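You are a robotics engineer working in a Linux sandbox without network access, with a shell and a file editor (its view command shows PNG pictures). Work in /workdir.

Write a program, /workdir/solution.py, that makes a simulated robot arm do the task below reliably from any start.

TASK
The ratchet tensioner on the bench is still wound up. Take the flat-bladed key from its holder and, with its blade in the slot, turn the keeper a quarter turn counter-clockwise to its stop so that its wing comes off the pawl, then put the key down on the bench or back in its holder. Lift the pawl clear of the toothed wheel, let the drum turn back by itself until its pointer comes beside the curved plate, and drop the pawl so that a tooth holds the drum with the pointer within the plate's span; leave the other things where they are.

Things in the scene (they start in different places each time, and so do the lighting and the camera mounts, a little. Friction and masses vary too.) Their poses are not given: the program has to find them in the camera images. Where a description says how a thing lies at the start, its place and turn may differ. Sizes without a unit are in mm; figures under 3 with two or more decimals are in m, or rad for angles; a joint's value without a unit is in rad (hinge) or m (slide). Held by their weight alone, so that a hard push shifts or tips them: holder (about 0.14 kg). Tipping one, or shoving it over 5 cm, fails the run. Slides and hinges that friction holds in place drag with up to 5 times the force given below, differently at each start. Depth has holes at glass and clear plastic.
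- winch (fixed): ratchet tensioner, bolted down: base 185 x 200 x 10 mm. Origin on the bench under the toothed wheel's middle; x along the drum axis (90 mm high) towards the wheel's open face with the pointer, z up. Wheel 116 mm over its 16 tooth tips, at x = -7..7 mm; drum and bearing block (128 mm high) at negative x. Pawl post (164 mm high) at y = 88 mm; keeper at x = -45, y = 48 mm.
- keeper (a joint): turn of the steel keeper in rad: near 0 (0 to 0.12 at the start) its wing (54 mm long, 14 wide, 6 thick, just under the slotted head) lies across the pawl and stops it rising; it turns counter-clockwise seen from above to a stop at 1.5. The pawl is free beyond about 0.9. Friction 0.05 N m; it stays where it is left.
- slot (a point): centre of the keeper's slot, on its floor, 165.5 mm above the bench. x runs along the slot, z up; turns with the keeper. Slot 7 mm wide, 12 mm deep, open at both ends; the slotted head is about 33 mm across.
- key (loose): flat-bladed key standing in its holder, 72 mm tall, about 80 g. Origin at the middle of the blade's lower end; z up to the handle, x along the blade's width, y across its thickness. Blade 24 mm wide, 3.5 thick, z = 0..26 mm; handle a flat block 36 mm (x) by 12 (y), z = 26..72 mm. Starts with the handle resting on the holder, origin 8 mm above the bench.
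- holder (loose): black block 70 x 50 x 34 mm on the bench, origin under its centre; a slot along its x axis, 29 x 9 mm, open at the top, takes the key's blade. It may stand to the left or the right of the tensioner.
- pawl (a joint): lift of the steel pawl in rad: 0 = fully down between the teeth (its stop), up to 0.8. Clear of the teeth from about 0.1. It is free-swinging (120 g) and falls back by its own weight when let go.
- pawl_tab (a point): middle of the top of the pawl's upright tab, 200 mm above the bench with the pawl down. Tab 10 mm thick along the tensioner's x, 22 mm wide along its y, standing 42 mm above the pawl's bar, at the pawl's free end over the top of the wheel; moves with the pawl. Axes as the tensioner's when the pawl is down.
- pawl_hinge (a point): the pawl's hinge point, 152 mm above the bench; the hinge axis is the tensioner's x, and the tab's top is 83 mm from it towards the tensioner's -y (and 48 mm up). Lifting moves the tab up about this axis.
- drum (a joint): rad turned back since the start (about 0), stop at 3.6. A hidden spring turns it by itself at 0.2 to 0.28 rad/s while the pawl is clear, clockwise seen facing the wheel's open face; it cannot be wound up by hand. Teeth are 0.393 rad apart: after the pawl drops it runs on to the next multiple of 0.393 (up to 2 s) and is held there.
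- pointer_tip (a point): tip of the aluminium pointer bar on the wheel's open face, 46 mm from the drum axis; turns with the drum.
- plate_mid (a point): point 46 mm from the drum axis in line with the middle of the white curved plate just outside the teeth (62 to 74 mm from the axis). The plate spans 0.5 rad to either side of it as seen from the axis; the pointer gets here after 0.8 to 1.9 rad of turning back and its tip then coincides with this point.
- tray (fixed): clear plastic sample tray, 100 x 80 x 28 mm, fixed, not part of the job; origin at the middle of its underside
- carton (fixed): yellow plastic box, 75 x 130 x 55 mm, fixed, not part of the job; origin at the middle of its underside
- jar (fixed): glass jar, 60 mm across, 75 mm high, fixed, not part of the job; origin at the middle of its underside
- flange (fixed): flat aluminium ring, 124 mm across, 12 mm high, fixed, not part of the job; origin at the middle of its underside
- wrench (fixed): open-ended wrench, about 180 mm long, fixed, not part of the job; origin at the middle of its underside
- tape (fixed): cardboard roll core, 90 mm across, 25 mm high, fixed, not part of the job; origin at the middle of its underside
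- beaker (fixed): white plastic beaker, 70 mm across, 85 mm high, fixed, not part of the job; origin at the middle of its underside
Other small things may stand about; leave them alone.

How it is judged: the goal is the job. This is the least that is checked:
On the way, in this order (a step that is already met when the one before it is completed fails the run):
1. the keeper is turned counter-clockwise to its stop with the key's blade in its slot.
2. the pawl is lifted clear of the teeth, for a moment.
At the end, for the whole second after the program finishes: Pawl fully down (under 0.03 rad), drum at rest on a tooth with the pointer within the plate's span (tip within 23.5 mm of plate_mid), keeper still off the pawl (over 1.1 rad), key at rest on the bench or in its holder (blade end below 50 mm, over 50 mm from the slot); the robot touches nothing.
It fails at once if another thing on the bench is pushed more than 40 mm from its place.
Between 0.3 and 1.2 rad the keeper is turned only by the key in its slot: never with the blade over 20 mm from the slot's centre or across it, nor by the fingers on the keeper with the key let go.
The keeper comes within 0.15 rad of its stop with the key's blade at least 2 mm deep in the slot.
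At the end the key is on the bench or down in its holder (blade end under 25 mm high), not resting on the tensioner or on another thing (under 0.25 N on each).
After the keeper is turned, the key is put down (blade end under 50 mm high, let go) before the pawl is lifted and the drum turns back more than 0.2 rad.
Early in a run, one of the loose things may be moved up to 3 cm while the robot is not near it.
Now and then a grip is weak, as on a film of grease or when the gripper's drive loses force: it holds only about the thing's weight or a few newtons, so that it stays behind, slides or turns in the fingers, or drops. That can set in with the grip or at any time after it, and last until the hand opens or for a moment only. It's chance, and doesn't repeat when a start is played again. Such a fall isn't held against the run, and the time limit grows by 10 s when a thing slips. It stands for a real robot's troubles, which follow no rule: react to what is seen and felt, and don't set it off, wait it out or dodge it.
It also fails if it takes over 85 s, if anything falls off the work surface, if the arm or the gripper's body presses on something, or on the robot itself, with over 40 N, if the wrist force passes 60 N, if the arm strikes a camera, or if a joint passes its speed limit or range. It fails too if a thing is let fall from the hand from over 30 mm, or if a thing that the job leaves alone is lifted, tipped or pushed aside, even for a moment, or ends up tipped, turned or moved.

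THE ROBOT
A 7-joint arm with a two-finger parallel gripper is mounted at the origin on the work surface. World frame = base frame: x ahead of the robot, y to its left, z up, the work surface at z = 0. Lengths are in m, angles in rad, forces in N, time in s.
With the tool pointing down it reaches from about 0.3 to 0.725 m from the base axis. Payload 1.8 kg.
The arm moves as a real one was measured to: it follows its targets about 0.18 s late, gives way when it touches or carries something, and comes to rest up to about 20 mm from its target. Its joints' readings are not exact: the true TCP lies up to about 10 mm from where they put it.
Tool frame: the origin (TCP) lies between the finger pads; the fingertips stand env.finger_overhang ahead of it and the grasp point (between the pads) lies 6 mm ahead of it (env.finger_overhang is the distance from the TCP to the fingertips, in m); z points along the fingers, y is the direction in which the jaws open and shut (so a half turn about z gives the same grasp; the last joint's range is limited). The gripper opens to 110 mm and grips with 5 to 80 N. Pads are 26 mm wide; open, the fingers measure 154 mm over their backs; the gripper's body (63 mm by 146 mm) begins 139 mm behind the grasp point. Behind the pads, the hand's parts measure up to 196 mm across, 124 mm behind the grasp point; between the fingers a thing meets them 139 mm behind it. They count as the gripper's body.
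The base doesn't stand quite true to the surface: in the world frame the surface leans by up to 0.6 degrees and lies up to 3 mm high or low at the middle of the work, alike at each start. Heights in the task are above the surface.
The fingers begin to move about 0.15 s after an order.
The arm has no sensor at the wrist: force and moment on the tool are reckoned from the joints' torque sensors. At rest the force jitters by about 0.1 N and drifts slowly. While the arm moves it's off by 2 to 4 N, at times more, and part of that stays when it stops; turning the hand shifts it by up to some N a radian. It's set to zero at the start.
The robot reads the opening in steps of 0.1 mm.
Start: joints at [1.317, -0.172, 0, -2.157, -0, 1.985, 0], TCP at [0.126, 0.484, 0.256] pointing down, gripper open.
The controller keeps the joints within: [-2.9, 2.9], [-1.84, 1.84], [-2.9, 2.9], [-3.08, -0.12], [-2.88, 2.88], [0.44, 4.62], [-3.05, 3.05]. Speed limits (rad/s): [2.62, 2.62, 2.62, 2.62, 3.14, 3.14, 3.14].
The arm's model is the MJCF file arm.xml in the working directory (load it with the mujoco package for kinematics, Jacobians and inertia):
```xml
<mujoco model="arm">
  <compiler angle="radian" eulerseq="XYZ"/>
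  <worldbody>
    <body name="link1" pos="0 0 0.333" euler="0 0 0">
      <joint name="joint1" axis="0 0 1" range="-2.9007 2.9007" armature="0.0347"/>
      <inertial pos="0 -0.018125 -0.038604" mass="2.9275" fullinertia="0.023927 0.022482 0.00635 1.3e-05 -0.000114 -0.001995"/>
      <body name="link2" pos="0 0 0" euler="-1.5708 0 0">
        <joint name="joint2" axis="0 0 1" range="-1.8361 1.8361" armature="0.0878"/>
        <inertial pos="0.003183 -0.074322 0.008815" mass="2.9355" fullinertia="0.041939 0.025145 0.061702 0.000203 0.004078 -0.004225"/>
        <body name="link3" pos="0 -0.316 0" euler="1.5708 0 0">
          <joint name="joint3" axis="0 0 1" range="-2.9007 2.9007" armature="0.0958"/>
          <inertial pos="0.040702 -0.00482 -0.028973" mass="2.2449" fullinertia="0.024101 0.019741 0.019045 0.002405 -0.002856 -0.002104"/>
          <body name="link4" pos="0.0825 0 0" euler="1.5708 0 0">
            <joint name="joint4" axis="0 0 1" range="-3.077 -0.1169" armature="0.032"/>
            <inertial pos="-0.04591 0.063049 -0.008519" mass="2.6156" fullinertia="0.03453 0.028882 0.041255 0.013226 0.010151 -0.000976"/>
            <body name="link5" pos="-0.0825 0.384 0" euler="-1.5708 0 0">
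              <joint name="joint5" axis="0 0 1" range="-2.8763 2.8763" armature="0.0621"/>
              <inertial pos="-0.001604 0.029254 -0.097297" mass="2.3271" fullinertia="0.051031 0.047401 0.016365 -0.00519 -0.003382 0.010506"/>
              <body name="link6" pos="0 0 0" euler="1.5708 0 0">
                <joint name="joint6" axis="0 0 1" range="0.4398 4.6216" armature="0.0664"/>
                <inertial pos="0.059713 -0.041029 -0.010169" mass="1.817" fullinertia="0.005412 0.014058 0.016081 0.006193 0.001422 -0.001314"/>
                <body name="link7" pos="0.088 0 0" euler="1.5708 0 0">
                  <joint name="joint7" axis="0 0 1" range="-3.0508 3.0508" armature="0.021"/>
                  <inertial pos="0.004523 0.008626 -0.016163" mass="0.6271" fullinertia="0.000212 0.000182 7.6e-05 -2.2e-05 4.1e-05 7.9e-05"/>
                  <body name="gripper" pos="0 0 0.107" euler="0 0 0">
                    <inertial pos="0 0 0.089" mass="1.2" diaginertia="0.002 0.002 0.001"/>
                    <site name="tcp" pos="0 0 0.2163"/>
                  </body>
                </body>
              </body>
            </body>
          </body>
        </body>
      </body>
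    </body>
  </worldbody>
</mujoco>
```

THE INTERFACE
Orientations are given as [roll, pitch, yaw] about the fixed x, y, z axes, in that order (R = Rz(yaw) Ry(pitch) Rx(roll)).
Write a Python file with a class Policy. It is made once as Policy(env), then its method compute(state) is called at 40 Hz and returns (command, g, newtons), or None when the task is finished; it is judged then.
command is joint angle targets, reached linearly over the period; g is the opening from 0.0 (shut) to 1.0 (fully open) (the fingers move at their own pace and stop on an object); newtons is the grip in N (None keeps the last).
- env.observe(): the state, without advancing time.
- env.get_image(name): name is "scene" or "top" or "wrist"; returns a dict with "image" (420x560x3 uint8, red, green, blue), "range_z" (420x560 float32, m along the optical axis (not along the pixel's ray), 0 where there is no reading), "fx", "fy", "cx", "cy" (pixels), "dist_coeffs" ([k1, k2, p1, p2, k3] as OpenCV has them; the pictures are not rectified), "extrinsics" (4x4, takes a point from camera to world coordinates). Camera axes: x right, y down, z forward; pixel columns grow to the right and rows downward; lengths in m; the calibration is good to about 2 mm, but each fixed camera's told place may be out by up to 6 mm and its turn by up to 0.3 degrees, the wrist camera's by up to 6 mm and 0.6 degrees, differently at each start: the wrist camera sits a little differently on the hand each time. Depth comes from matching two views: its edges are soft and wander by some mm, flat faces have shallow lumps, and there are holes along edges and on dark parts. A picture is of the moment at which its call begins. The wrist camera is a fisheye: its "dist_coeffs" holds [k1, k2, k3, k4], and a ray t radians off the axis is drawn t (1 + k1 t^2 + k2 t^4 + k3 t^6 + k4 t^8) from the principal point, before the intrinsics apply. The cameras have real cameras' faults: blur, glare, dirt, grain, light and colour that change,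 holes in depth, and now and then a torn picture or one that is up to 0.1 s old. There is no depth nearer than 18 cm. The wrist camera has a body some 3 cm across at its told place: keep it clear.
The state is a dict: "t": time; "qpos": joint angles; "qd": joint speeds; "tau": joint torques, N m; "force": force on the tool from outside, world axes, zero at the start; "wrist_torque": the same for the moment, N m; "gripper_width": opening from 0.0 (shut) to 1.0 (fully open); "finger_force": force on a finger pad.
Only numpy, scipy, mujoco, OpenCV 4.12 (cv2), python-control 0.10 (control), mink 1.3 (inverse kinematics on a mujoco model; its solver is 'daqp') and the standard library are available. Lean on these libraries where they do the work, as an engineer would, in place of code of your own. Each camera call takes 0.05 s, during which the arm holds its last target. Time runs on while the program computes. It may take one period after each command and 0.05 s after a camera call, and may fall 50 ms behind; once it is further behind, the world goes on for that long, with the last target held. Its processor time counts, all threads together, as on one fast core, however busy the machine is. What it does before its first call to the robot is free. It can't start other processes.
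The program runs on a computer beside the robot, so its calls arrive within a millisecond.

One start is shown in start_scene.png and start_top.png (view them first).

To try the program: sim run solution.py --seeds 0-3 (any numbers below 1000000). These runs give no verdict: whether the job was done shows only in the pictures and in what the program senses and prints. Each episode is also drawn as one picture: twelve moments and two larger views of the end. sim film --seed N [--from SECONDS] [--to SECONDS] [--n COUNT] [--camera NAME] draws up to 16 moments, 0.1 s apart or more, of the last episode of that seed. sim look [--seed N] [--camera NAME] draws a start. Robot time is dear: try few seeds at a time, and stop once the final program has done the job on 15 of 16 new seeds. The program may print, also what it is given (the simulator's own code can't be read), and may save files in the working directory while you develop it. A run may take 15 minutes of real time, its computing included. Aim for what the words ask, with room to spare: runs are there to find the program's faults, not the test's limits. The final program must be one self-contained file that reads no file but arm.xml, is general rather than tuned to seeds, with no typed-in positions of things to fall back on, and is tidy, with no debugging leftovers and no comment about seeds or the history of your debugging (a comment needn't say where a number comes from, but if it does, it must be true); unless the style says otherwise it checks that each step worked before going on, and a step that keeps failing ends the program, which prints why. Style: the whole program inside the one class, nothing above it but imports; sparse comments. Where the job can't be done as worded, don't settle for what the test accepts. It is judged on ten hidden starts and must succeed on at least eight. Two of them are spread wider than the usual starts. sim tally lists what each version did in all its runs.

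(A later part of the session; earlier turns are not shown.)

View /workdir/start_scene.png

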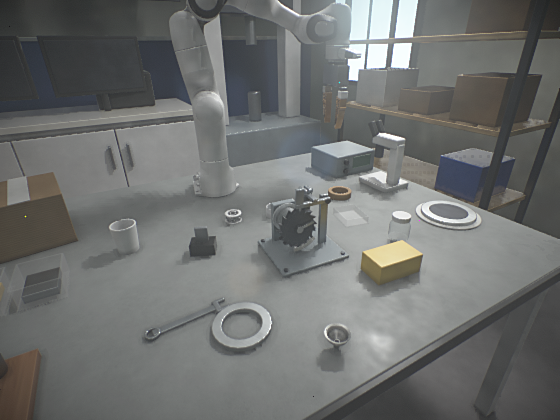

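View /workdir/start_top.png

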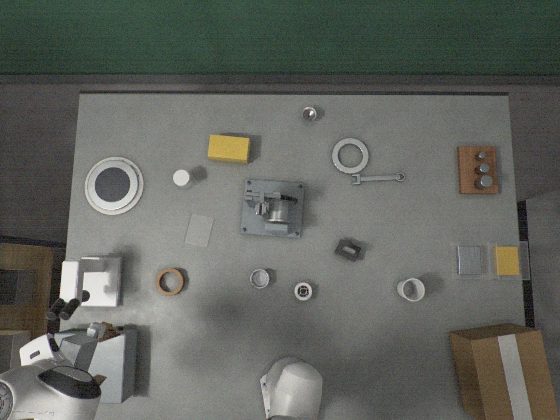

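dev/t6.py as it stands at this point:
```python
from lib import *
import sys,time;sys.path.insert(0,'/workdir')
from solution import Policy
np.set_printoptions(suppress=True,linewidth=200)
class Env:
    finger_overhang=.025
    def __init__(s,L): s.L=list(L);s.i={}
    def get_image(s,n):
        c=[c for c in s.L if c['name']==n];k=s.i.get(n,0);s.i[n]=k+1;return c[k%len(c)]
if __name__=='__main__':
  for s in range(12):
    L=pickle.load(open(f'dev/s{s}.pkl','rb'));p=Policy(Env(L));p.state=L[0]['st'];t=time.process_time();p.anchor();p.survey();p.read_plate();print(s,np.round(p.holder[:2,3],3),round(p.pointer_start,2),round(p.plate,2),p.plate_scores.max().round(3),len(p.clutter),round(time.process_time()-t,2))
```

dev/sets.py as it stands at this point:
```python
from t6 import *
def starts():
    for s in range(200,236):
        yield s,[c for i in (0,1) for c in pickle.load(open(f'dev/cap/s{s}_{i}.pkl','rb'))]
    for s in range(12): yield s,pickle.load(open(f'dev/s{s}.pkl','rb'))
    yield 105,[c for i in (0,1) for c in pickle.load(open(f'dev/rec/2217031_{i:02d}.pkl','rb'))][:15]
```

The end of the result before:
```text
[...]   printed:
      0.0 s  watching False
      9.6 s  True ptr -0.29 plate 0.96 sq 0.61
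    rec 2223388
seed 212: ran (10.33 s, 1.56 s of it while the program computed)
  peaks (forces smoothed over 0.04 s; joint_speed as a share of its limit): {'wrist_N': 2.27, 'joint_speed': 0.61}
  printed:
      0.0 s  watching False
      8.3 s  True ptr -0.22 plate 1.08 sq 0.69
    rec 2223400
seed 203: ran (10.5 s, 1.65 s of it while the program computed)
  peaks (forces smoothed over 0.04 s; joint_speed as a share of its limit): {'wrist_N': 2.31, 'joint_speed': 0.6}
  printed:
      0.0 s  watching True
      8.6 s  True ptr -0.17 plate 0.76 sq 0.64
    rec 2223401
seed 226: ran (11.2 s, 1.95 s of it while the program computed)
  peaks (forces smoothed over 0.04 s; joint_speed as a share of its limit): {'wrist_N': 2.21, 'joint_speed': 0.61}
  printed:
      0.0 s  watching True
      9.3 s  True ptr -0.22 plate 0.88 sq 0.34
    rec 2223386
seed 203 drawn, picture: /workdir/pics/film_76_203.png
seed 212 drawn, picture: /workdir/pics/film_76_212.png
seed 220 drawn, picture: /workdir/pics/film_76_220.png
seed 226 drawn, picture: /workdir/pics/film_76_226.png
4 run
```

```bash
cd /workdir && cat > dev/t22.py <<'E'
from t6 import *
import os
def looks(ns):
  for n in ns:
    f=f'dev/look_{n}.pkl'
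    if not os.path.exists(f):
        log,P=load(n);p=Policy(Env(P));p.state=log[0];p.anchor();p.survey()
        c=[c for c in P if c['name']=='wrist'][-4:];p.env=Env(c);p.state=c[0]['st'];p.winch=c[0]['winch'];p.keeper=c[0]['keeper']
        v=p.shoot('wrist',4);p.place_wheel(v,p.winch);pickle.dump((v,p.wheel['wrist'],p.winch),open(f,'wb'))
    yield n,*pickle.load(open(f,'rb'))
if __name__=='__main__':
  N=sys.argv[1:];fig,ax=plt.subplots(len(N),4,figsize=(20,4.5*len(N)),squeeze=False);p=Policy(Env([]))
  for a,(n,v,W,w0) in zip(ax,looks(N)):
    p.wheel['wrist']=W;p.pointer_start=p.pointer(v);print(n,np.round(p.apply(np.linalg.inv(w0),W[:3,3])*1e3,1))
    a[0].imshow(v.image/255);R=p.polar(v,.003,np.array([.062,.074]),p.ROUND[::4]);c=R.reshape(-1,2).mean(0)
    a[1].imshow(v.image/255,interpolation='bicubic');a[1].plot(*R.reshape(-1,2).T,'r.',ms=2);a[1].set_xlim(c[0]-70,c[0]+70);a[1].set_ylim(c[1]+70,c[1]-70)
    X=p.apply(np.linalg.inv(W),v.cloud)[...,0]
    a[2].imshow(X,vmin=-.04,vmax=.02,cmap='turbo');a[2].plot(*R.reshape(-1,2).T,'k.',ms=2);a[2].set_xlim(c[0]-70,c[0]+70);a[2].set_ylim(c[1]+70,c[1]-70)
    a[3].plot(p.PLATE_PLACES,p.plate_contrast(v))
  plt.tight_layout();plt.savefig('dev/o.png',dpi=80)
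E
python dev/t22.py 2223388 2223400 2223401 2223386
```

View /workdir/dev/o.png

```text
2223388 [ 8.  -3.9  2. ]
2223400 [-0.4 -1.4 -0.6]
2223401 [-6.1 -4.7 -4.8]
2223386 [2.2 4.5 2.6]
```

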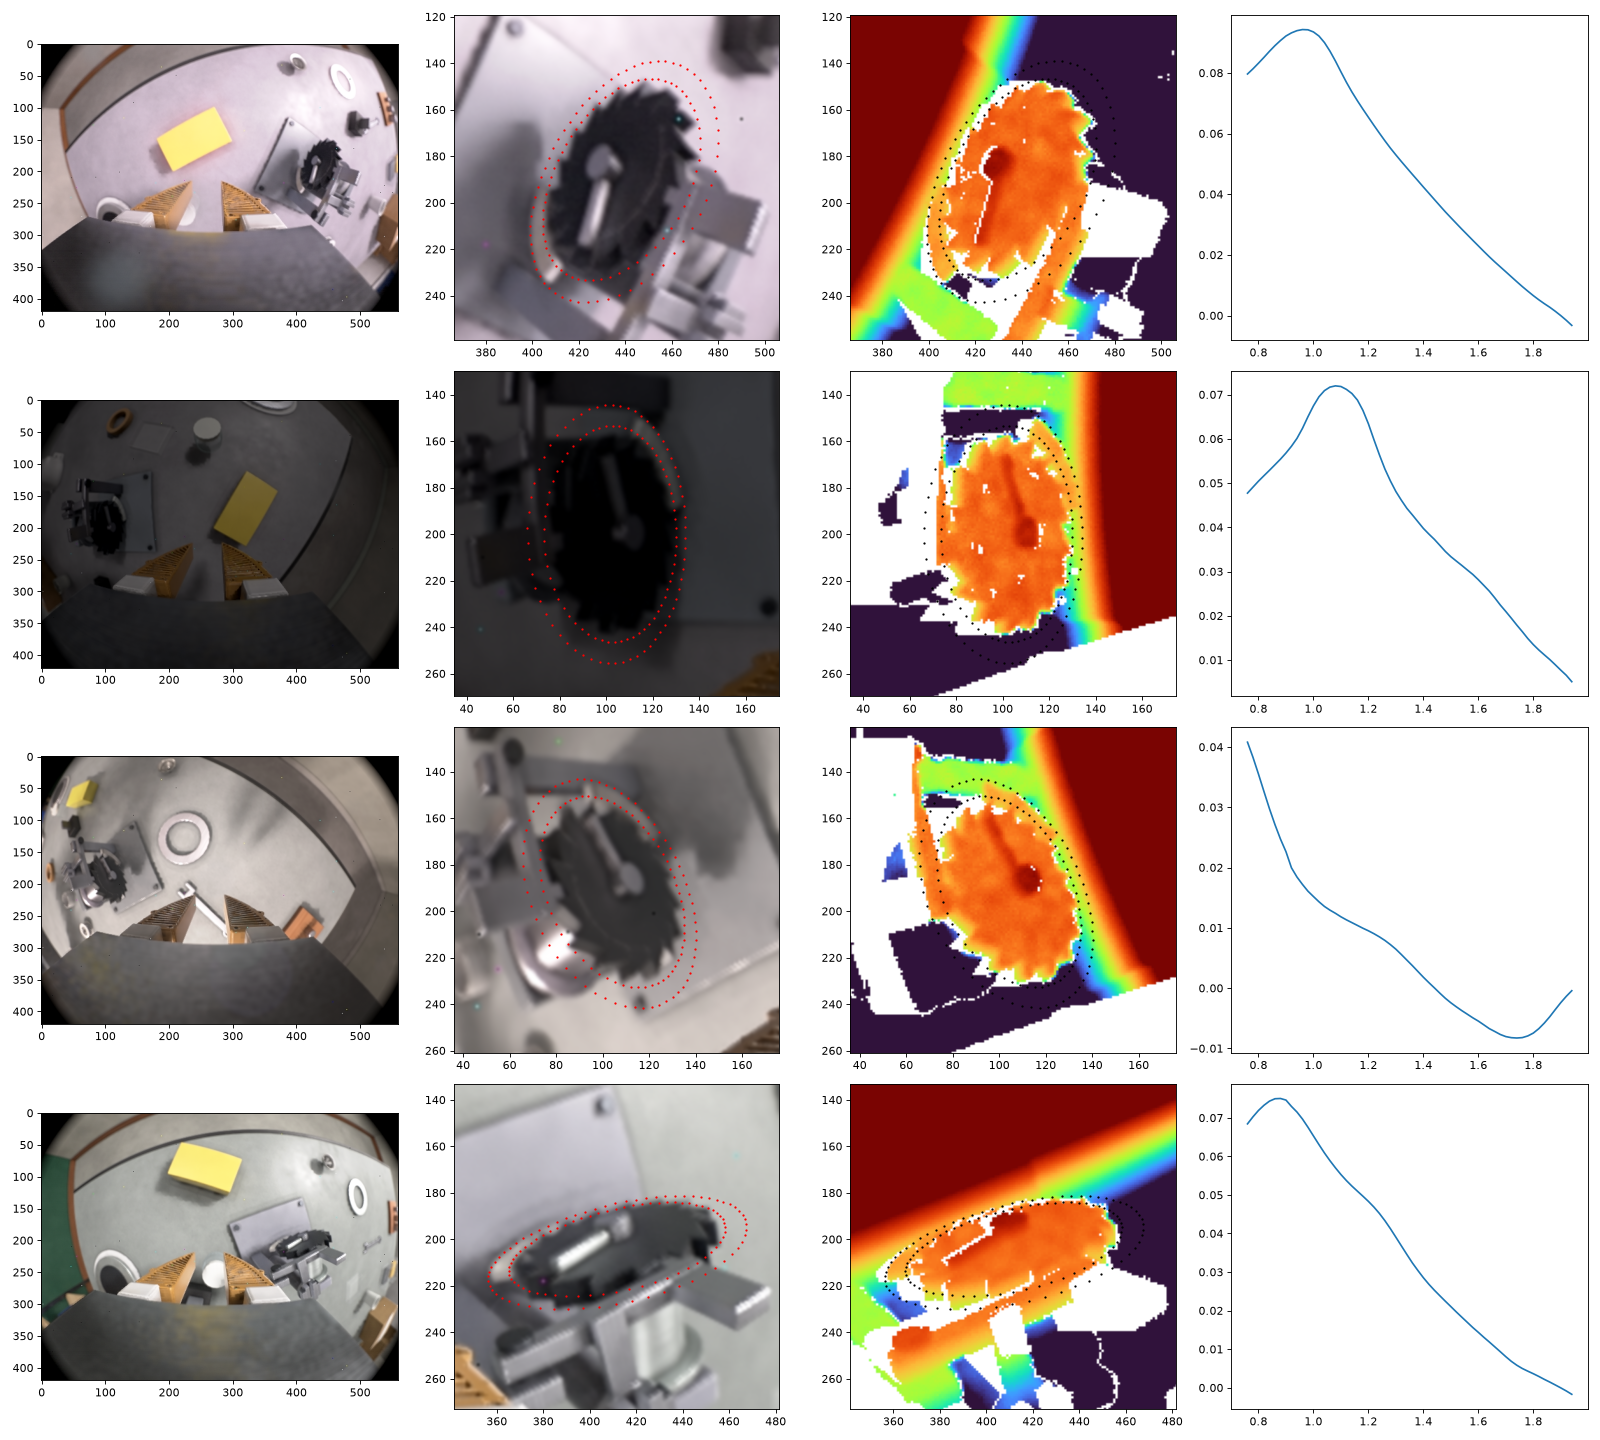

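```bash
cd /workdir && cat > dev/t23.py <<'E'
from t22 import *
N=sys.argv[1:];fig,ax=plt.subplots(len(N),3,figsize=(18,5.5*len(N)),squeeze=False);p=Policy(Env([]))
for a,(n,v,W,w0) in zip(ax,looks(N)):
    p.wheel['wrist']=W
    L=p.apply(np.linalg.inv(W),v.cloud[v.smooth])-[0,0,.09];L=L[(L[:,0]>-.02)&(L[:,0]<.025)&(np.hypot(L[:,1],L[:,2])<.08)]
    r=np.hypot(L[:,1],L[:,2]);th=np.arctan2(-L[:,2],L[:,1])
    a[0].scatter(L[:,1],L[:,2],c=L[:,0],s=8,cmap='turbo',vmin=-.02,vmax=.02);a[0].set_aspect(1);a[0].set_title(str(n)+str(np.round(p.apply(np.linalg.inv(W),v.pose[:3,3]),2)))
    m=(r>.061)&(r<.077);a[1].scatter(th[m],L[m,0],c=r[m],s=8);a[1].set_xlim(-1,3);a[1].grid()
    m=(r>.02)&(r<.044);a[2].scatter(th[m],L[m,0],c=r[m],s=8);a[2].set_xlim(-1,3);a[2].grid()
plt.tight_layout();plt.savefig('dev/o.png',dpi=70)
E
python dev/t23.py 2223388 2223400 2223401 2223386
```

View /workdir/dev/o.png

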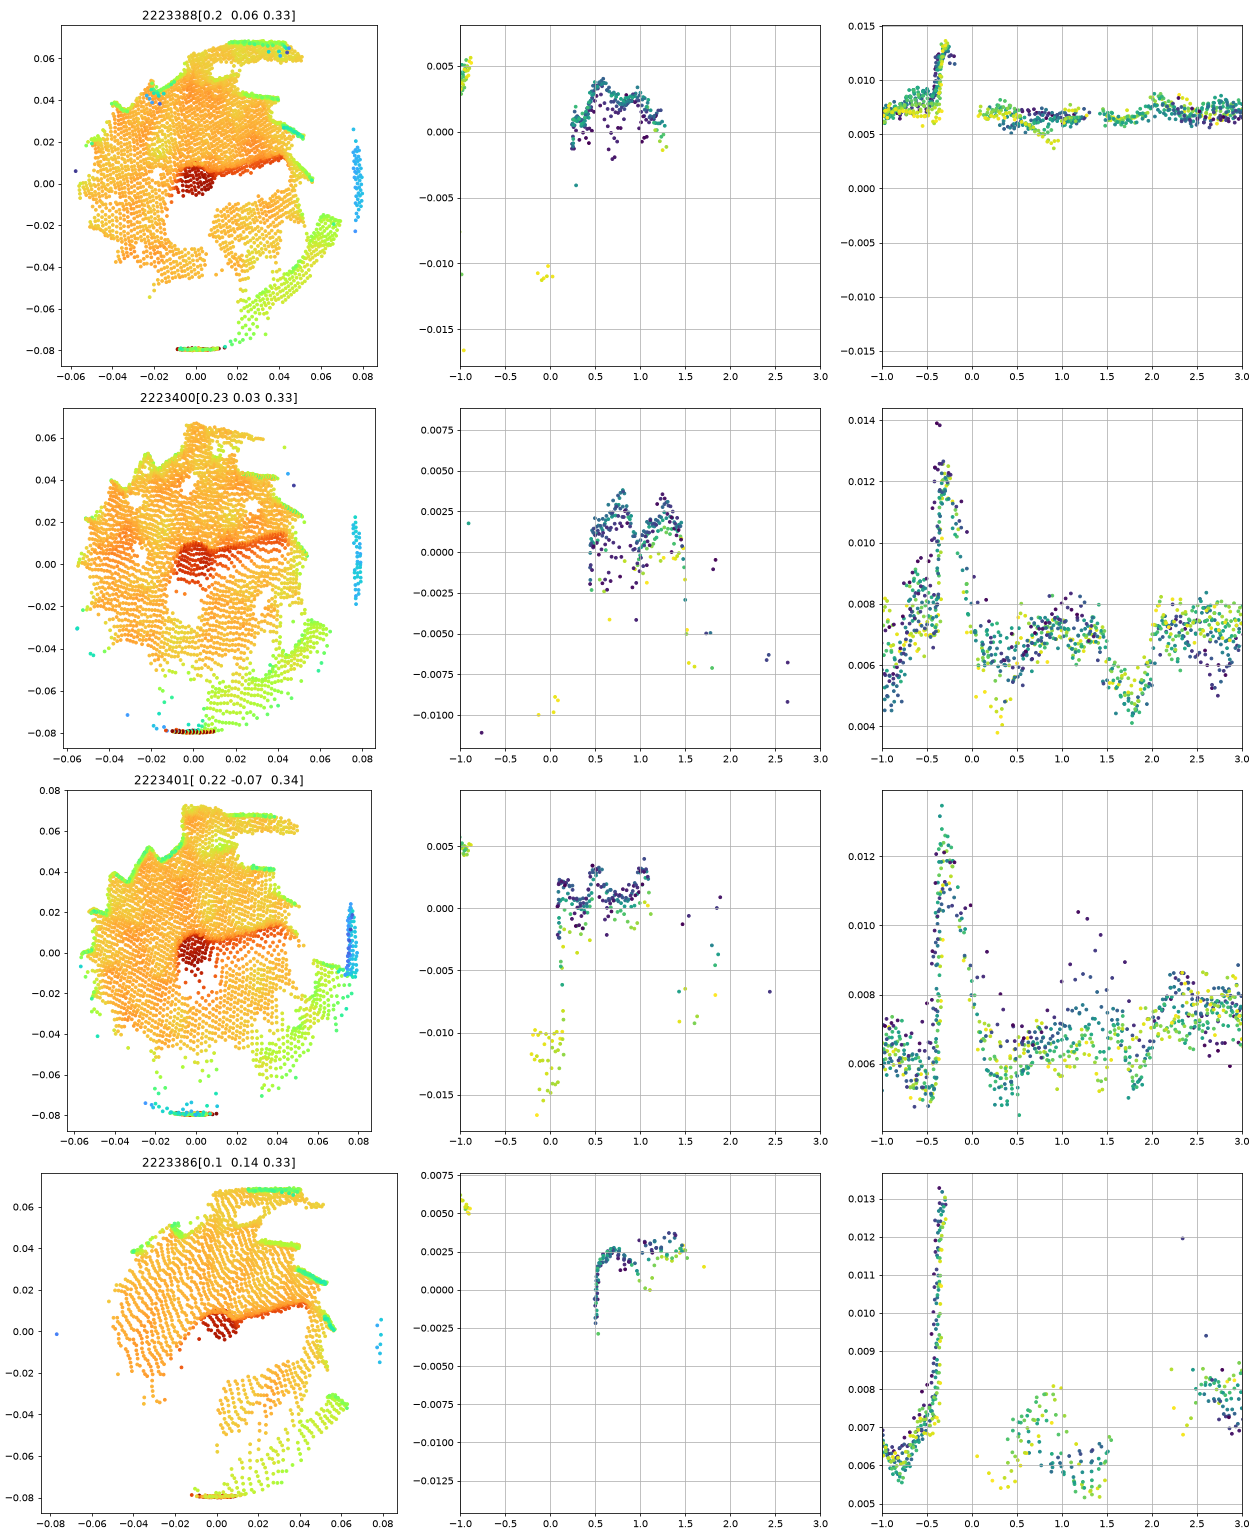

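```bash
cd /workdir && cat > dev/t24.py <<'E'
from sets import *
from t22 import looks
import copy,os
if not os.path.exists('dev/views2.pkl'):
  base=None;keep=[]
  for s,L in starts():
    if base is None: base=Policy(Env(L))
    p=copy.copy(base);p.env=Env(L);p.rays={};p.wheel={};p.mount=np.eye(4);p.state=L[0]['st'];p.anchor();p.survey()
    if p.watching: keep.append((s,p.shoot('scene',10),p.wheel['scene']))
  pickle.dump(keep,open('dev/views2.pkl','wb'))
V=pickle.load(open('dev/views2.pkl','rb'));p=Policy(Env([]))
def relief(self,view):
    turns = np.arange(0.0, 2.7, 0.02)
    uv=self.polar(view, 0.002, np.arange(.063,.0735,.002), self.pointer_start + turns)
    x,y,z=np.moveaxis(self.apply(np.linalg.inv(self.wheel[view.name]),self.sample(view.cloud,uv)),-1,0)
    solid=((np.abs(x-.002)<.005)&(np.abs(np.hypot(y,z-.09)-.068)<.008)).mean(0)
    inside=np.abs(turns-self.PLATE_PLACES[:,None])<.5
    return (inside*(solid-.3)).sum(1)/inside.sum(1),solid
fig,ax=plt.subplots(8,7,figsize=(21,16));ax=ax.ravel()
for a,(s,v,W) in zip(ax,[(n,v,W) for n,v,W,_ in looks(sys.argv[1:])]+V):
    p.wheel[v.name]=W;p.pointer_start=p.pointer(v);c=p.plate_contrast(v);d,so=relief(p,v)
    print(s,'ptr %.2f colour abs %.2f (%.3f) depth abs %.2f (%.2f)'%(p.pointer_start,p.pointer_start+p.PLATE_PLACES[c.argmax()],c.max(),p.pointer_start+p.PLATE_PLACES[d.argmax()],d.max()))
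    a.plot(np.arange(0,2.7,.02),so);a.plot(p.PLATE_PLACES,d);a.plot(p.PLATE_PLACES,10*c);a.set_title(s)
plt.tight_layout();plt.savefig('dev/o.png',dpi=75)
E
python dev/t24.py 2223388 2223400 2223401 2223386
```

View /workdir/dev/o.png

```text
2223388 ptr -0.29 colour abs 0.67 (0.094) depth abs 0.69 (0.57)
2223400 ptr -0.22 colour abs 0.86 (0.072) depth abs 0.96 (0.56)
2223401 ptr -0.17 colour abs 0.59 (0.041) depth abs 0.61 (0.43)
2223386 ptr -0.22 colour abs 0.66 (0.075) depth abs 0.84 (0.47)
200 ptr -0.17 colour abs 0.81 (0.076) depth abs 0.83 (0.20)
201 ptr -0.20 colour abs 1.32 (0.066) depth abs 1.36 (0.54)
202 ptr -0.17 colour abs 0.59 (0.043) depth abs 0.59 (0.49)
203 ptr -0.17 colour abs 1.17 (0.025) depth abs 0.59 (0.17)
204 ptr -0.25 colour abs 1.19 (0.090) depth abs 1.23 (0.40)
205 ptr -0.22 colour abs 0.58 (0.045) depth abs 0.58 (0.34)
206 ptr -0.32 colour abs 1.32 (0.077) depth abs 1.34 (0.54)
207 ptr -0.27 colour abs 0.85 (0.071) depth abs 0.81 (0.29)
208 ptr -0.12 colour abs 1.62 (0.045) depth abs 1.48 (0.59)
209 ptr -0.25 colour abs 1.09 (0.068) depth abs 1.11 (0.48)
210 ptr -0.25 colour abs 0.65 (0.066) depth abs 0.61 (0.32)
211 ptr -0.29 colour abs 1.21 (0.041) depth abs 1.25 (0.46)
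213 ptr -0.22 colour abs 1.00 (0.087) depth abs 1.04 (0.45)
214 ptr -0.25 colour abs 0.95 (0.082) depth abs 0.97 (0.38)
215 ptr -0.25 colour abs 0.97 (0.072) depth abs 0.99 (0.50)
216 ptr -0.25 colour abs 0.57 (0.070) depth abs 0.51 (0.38)
217 ptr -0.15 colour abs 1.61 (0.080) depth abs 1.61 (0.65)
218 ptr -0.17 colour abs 0.93 (0.046) depth abs 0.95 (0.49)
219 ptr -0.25 colour abs 1.47 (0.085) depth abs 1.45 (0.53)
221 ptr -0.25 colour abs 0.61 (0.035) depth abs 0.61 (0.39)
222 ptr -0.22 colour abs 0.80 (0.066) depth abs 0.84 (0.35)
223 ptr -0.22 colour abs 0.54 (0.055) depth abs 0.64 (0.17)
224 ptr -0.20 colour abs 1.32 (0.059) depth abs 1.32 (0.41)
225 ptr -0.27 colour abs 0.93 (0.072) depth abs 0.93 (0.30)
226 ptr -0.29 colour abs 1.03 (0.097) depth abs 1.09 (0.53)
227 ptr -0.25 colour abs 1.07 (0.052) depth abs 1.09 (0.27)
228 ptr -0.22 colour abs 1.06 (0.073) depth abs 1.10 (0.42)
229 ptr -0.25 colour abs 1.55 (0.046) depth abs 1.47 (0.56)
230 ptr -0.15 colour abs 0.61 (0.081) depth abs 0.61 (0.38)
231 ptr -0.25 colour abs 1.49 (0.048) depth abs 1.55 (0.64)
232 ptr -0.20 colour abs 1.08 (0.079) depth abs 1.12 (0.44)
233 ptr -0.20 colour abs 1.56 (0.056) depth abs 1.48 (0.61)
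234 ptr -0.32 colour abs 0.52 (0.031) depth abs 0.60 (0.33)
235 ptr -0.20 colour abs 1.50 (0.049) depth abs 1.48 (0.52)
0 ptr -0.20 colour abs 0.82 (0.045) depth abs 0.92 (0.28)
1 ptr -0.15 colour abs 1.39 (0.029) depth abs 1.55 (0.49)
2 ptr -0.20 colour abs 1.22 (0.067) depth abs 1.22 (0.41)
3 ptr -0.20 colour abs 1.26 (0.062) depth abs 1.26 (0.47)
4 ptr -0.17 colour abs 1.33 (0.083) depth abs 1.41 (0.57)
5 ptr -0.22 colour abs 1.42 (0.064) depth abs 1.44 (0.38)
6 ptr -0.15 colour abs 1.45 (0.052) depth abs 1.41 (0.56)
7 ptr -0.27 colour abs 1.51 (0.085) depth abs 1.43 (0.52)
8 ptr -0.20 colour abs 1.36 (0.074) depth abs 1.34 (0.40)
9 ptr -0.22 colour abs 1.26 (0.043) depth abs 1.26 (0.47)
10 ptr -0.17 colour abs 1.35 (0.051) depth abs 1.37 (0.66)
11 ptr -0.20 colour abs 0.70 (0.044) depth abs 0.66 (-0.07)
105 ptr -0.29 colour abs 0.69 (0.075) depth abs 0.71 (0.50)
```

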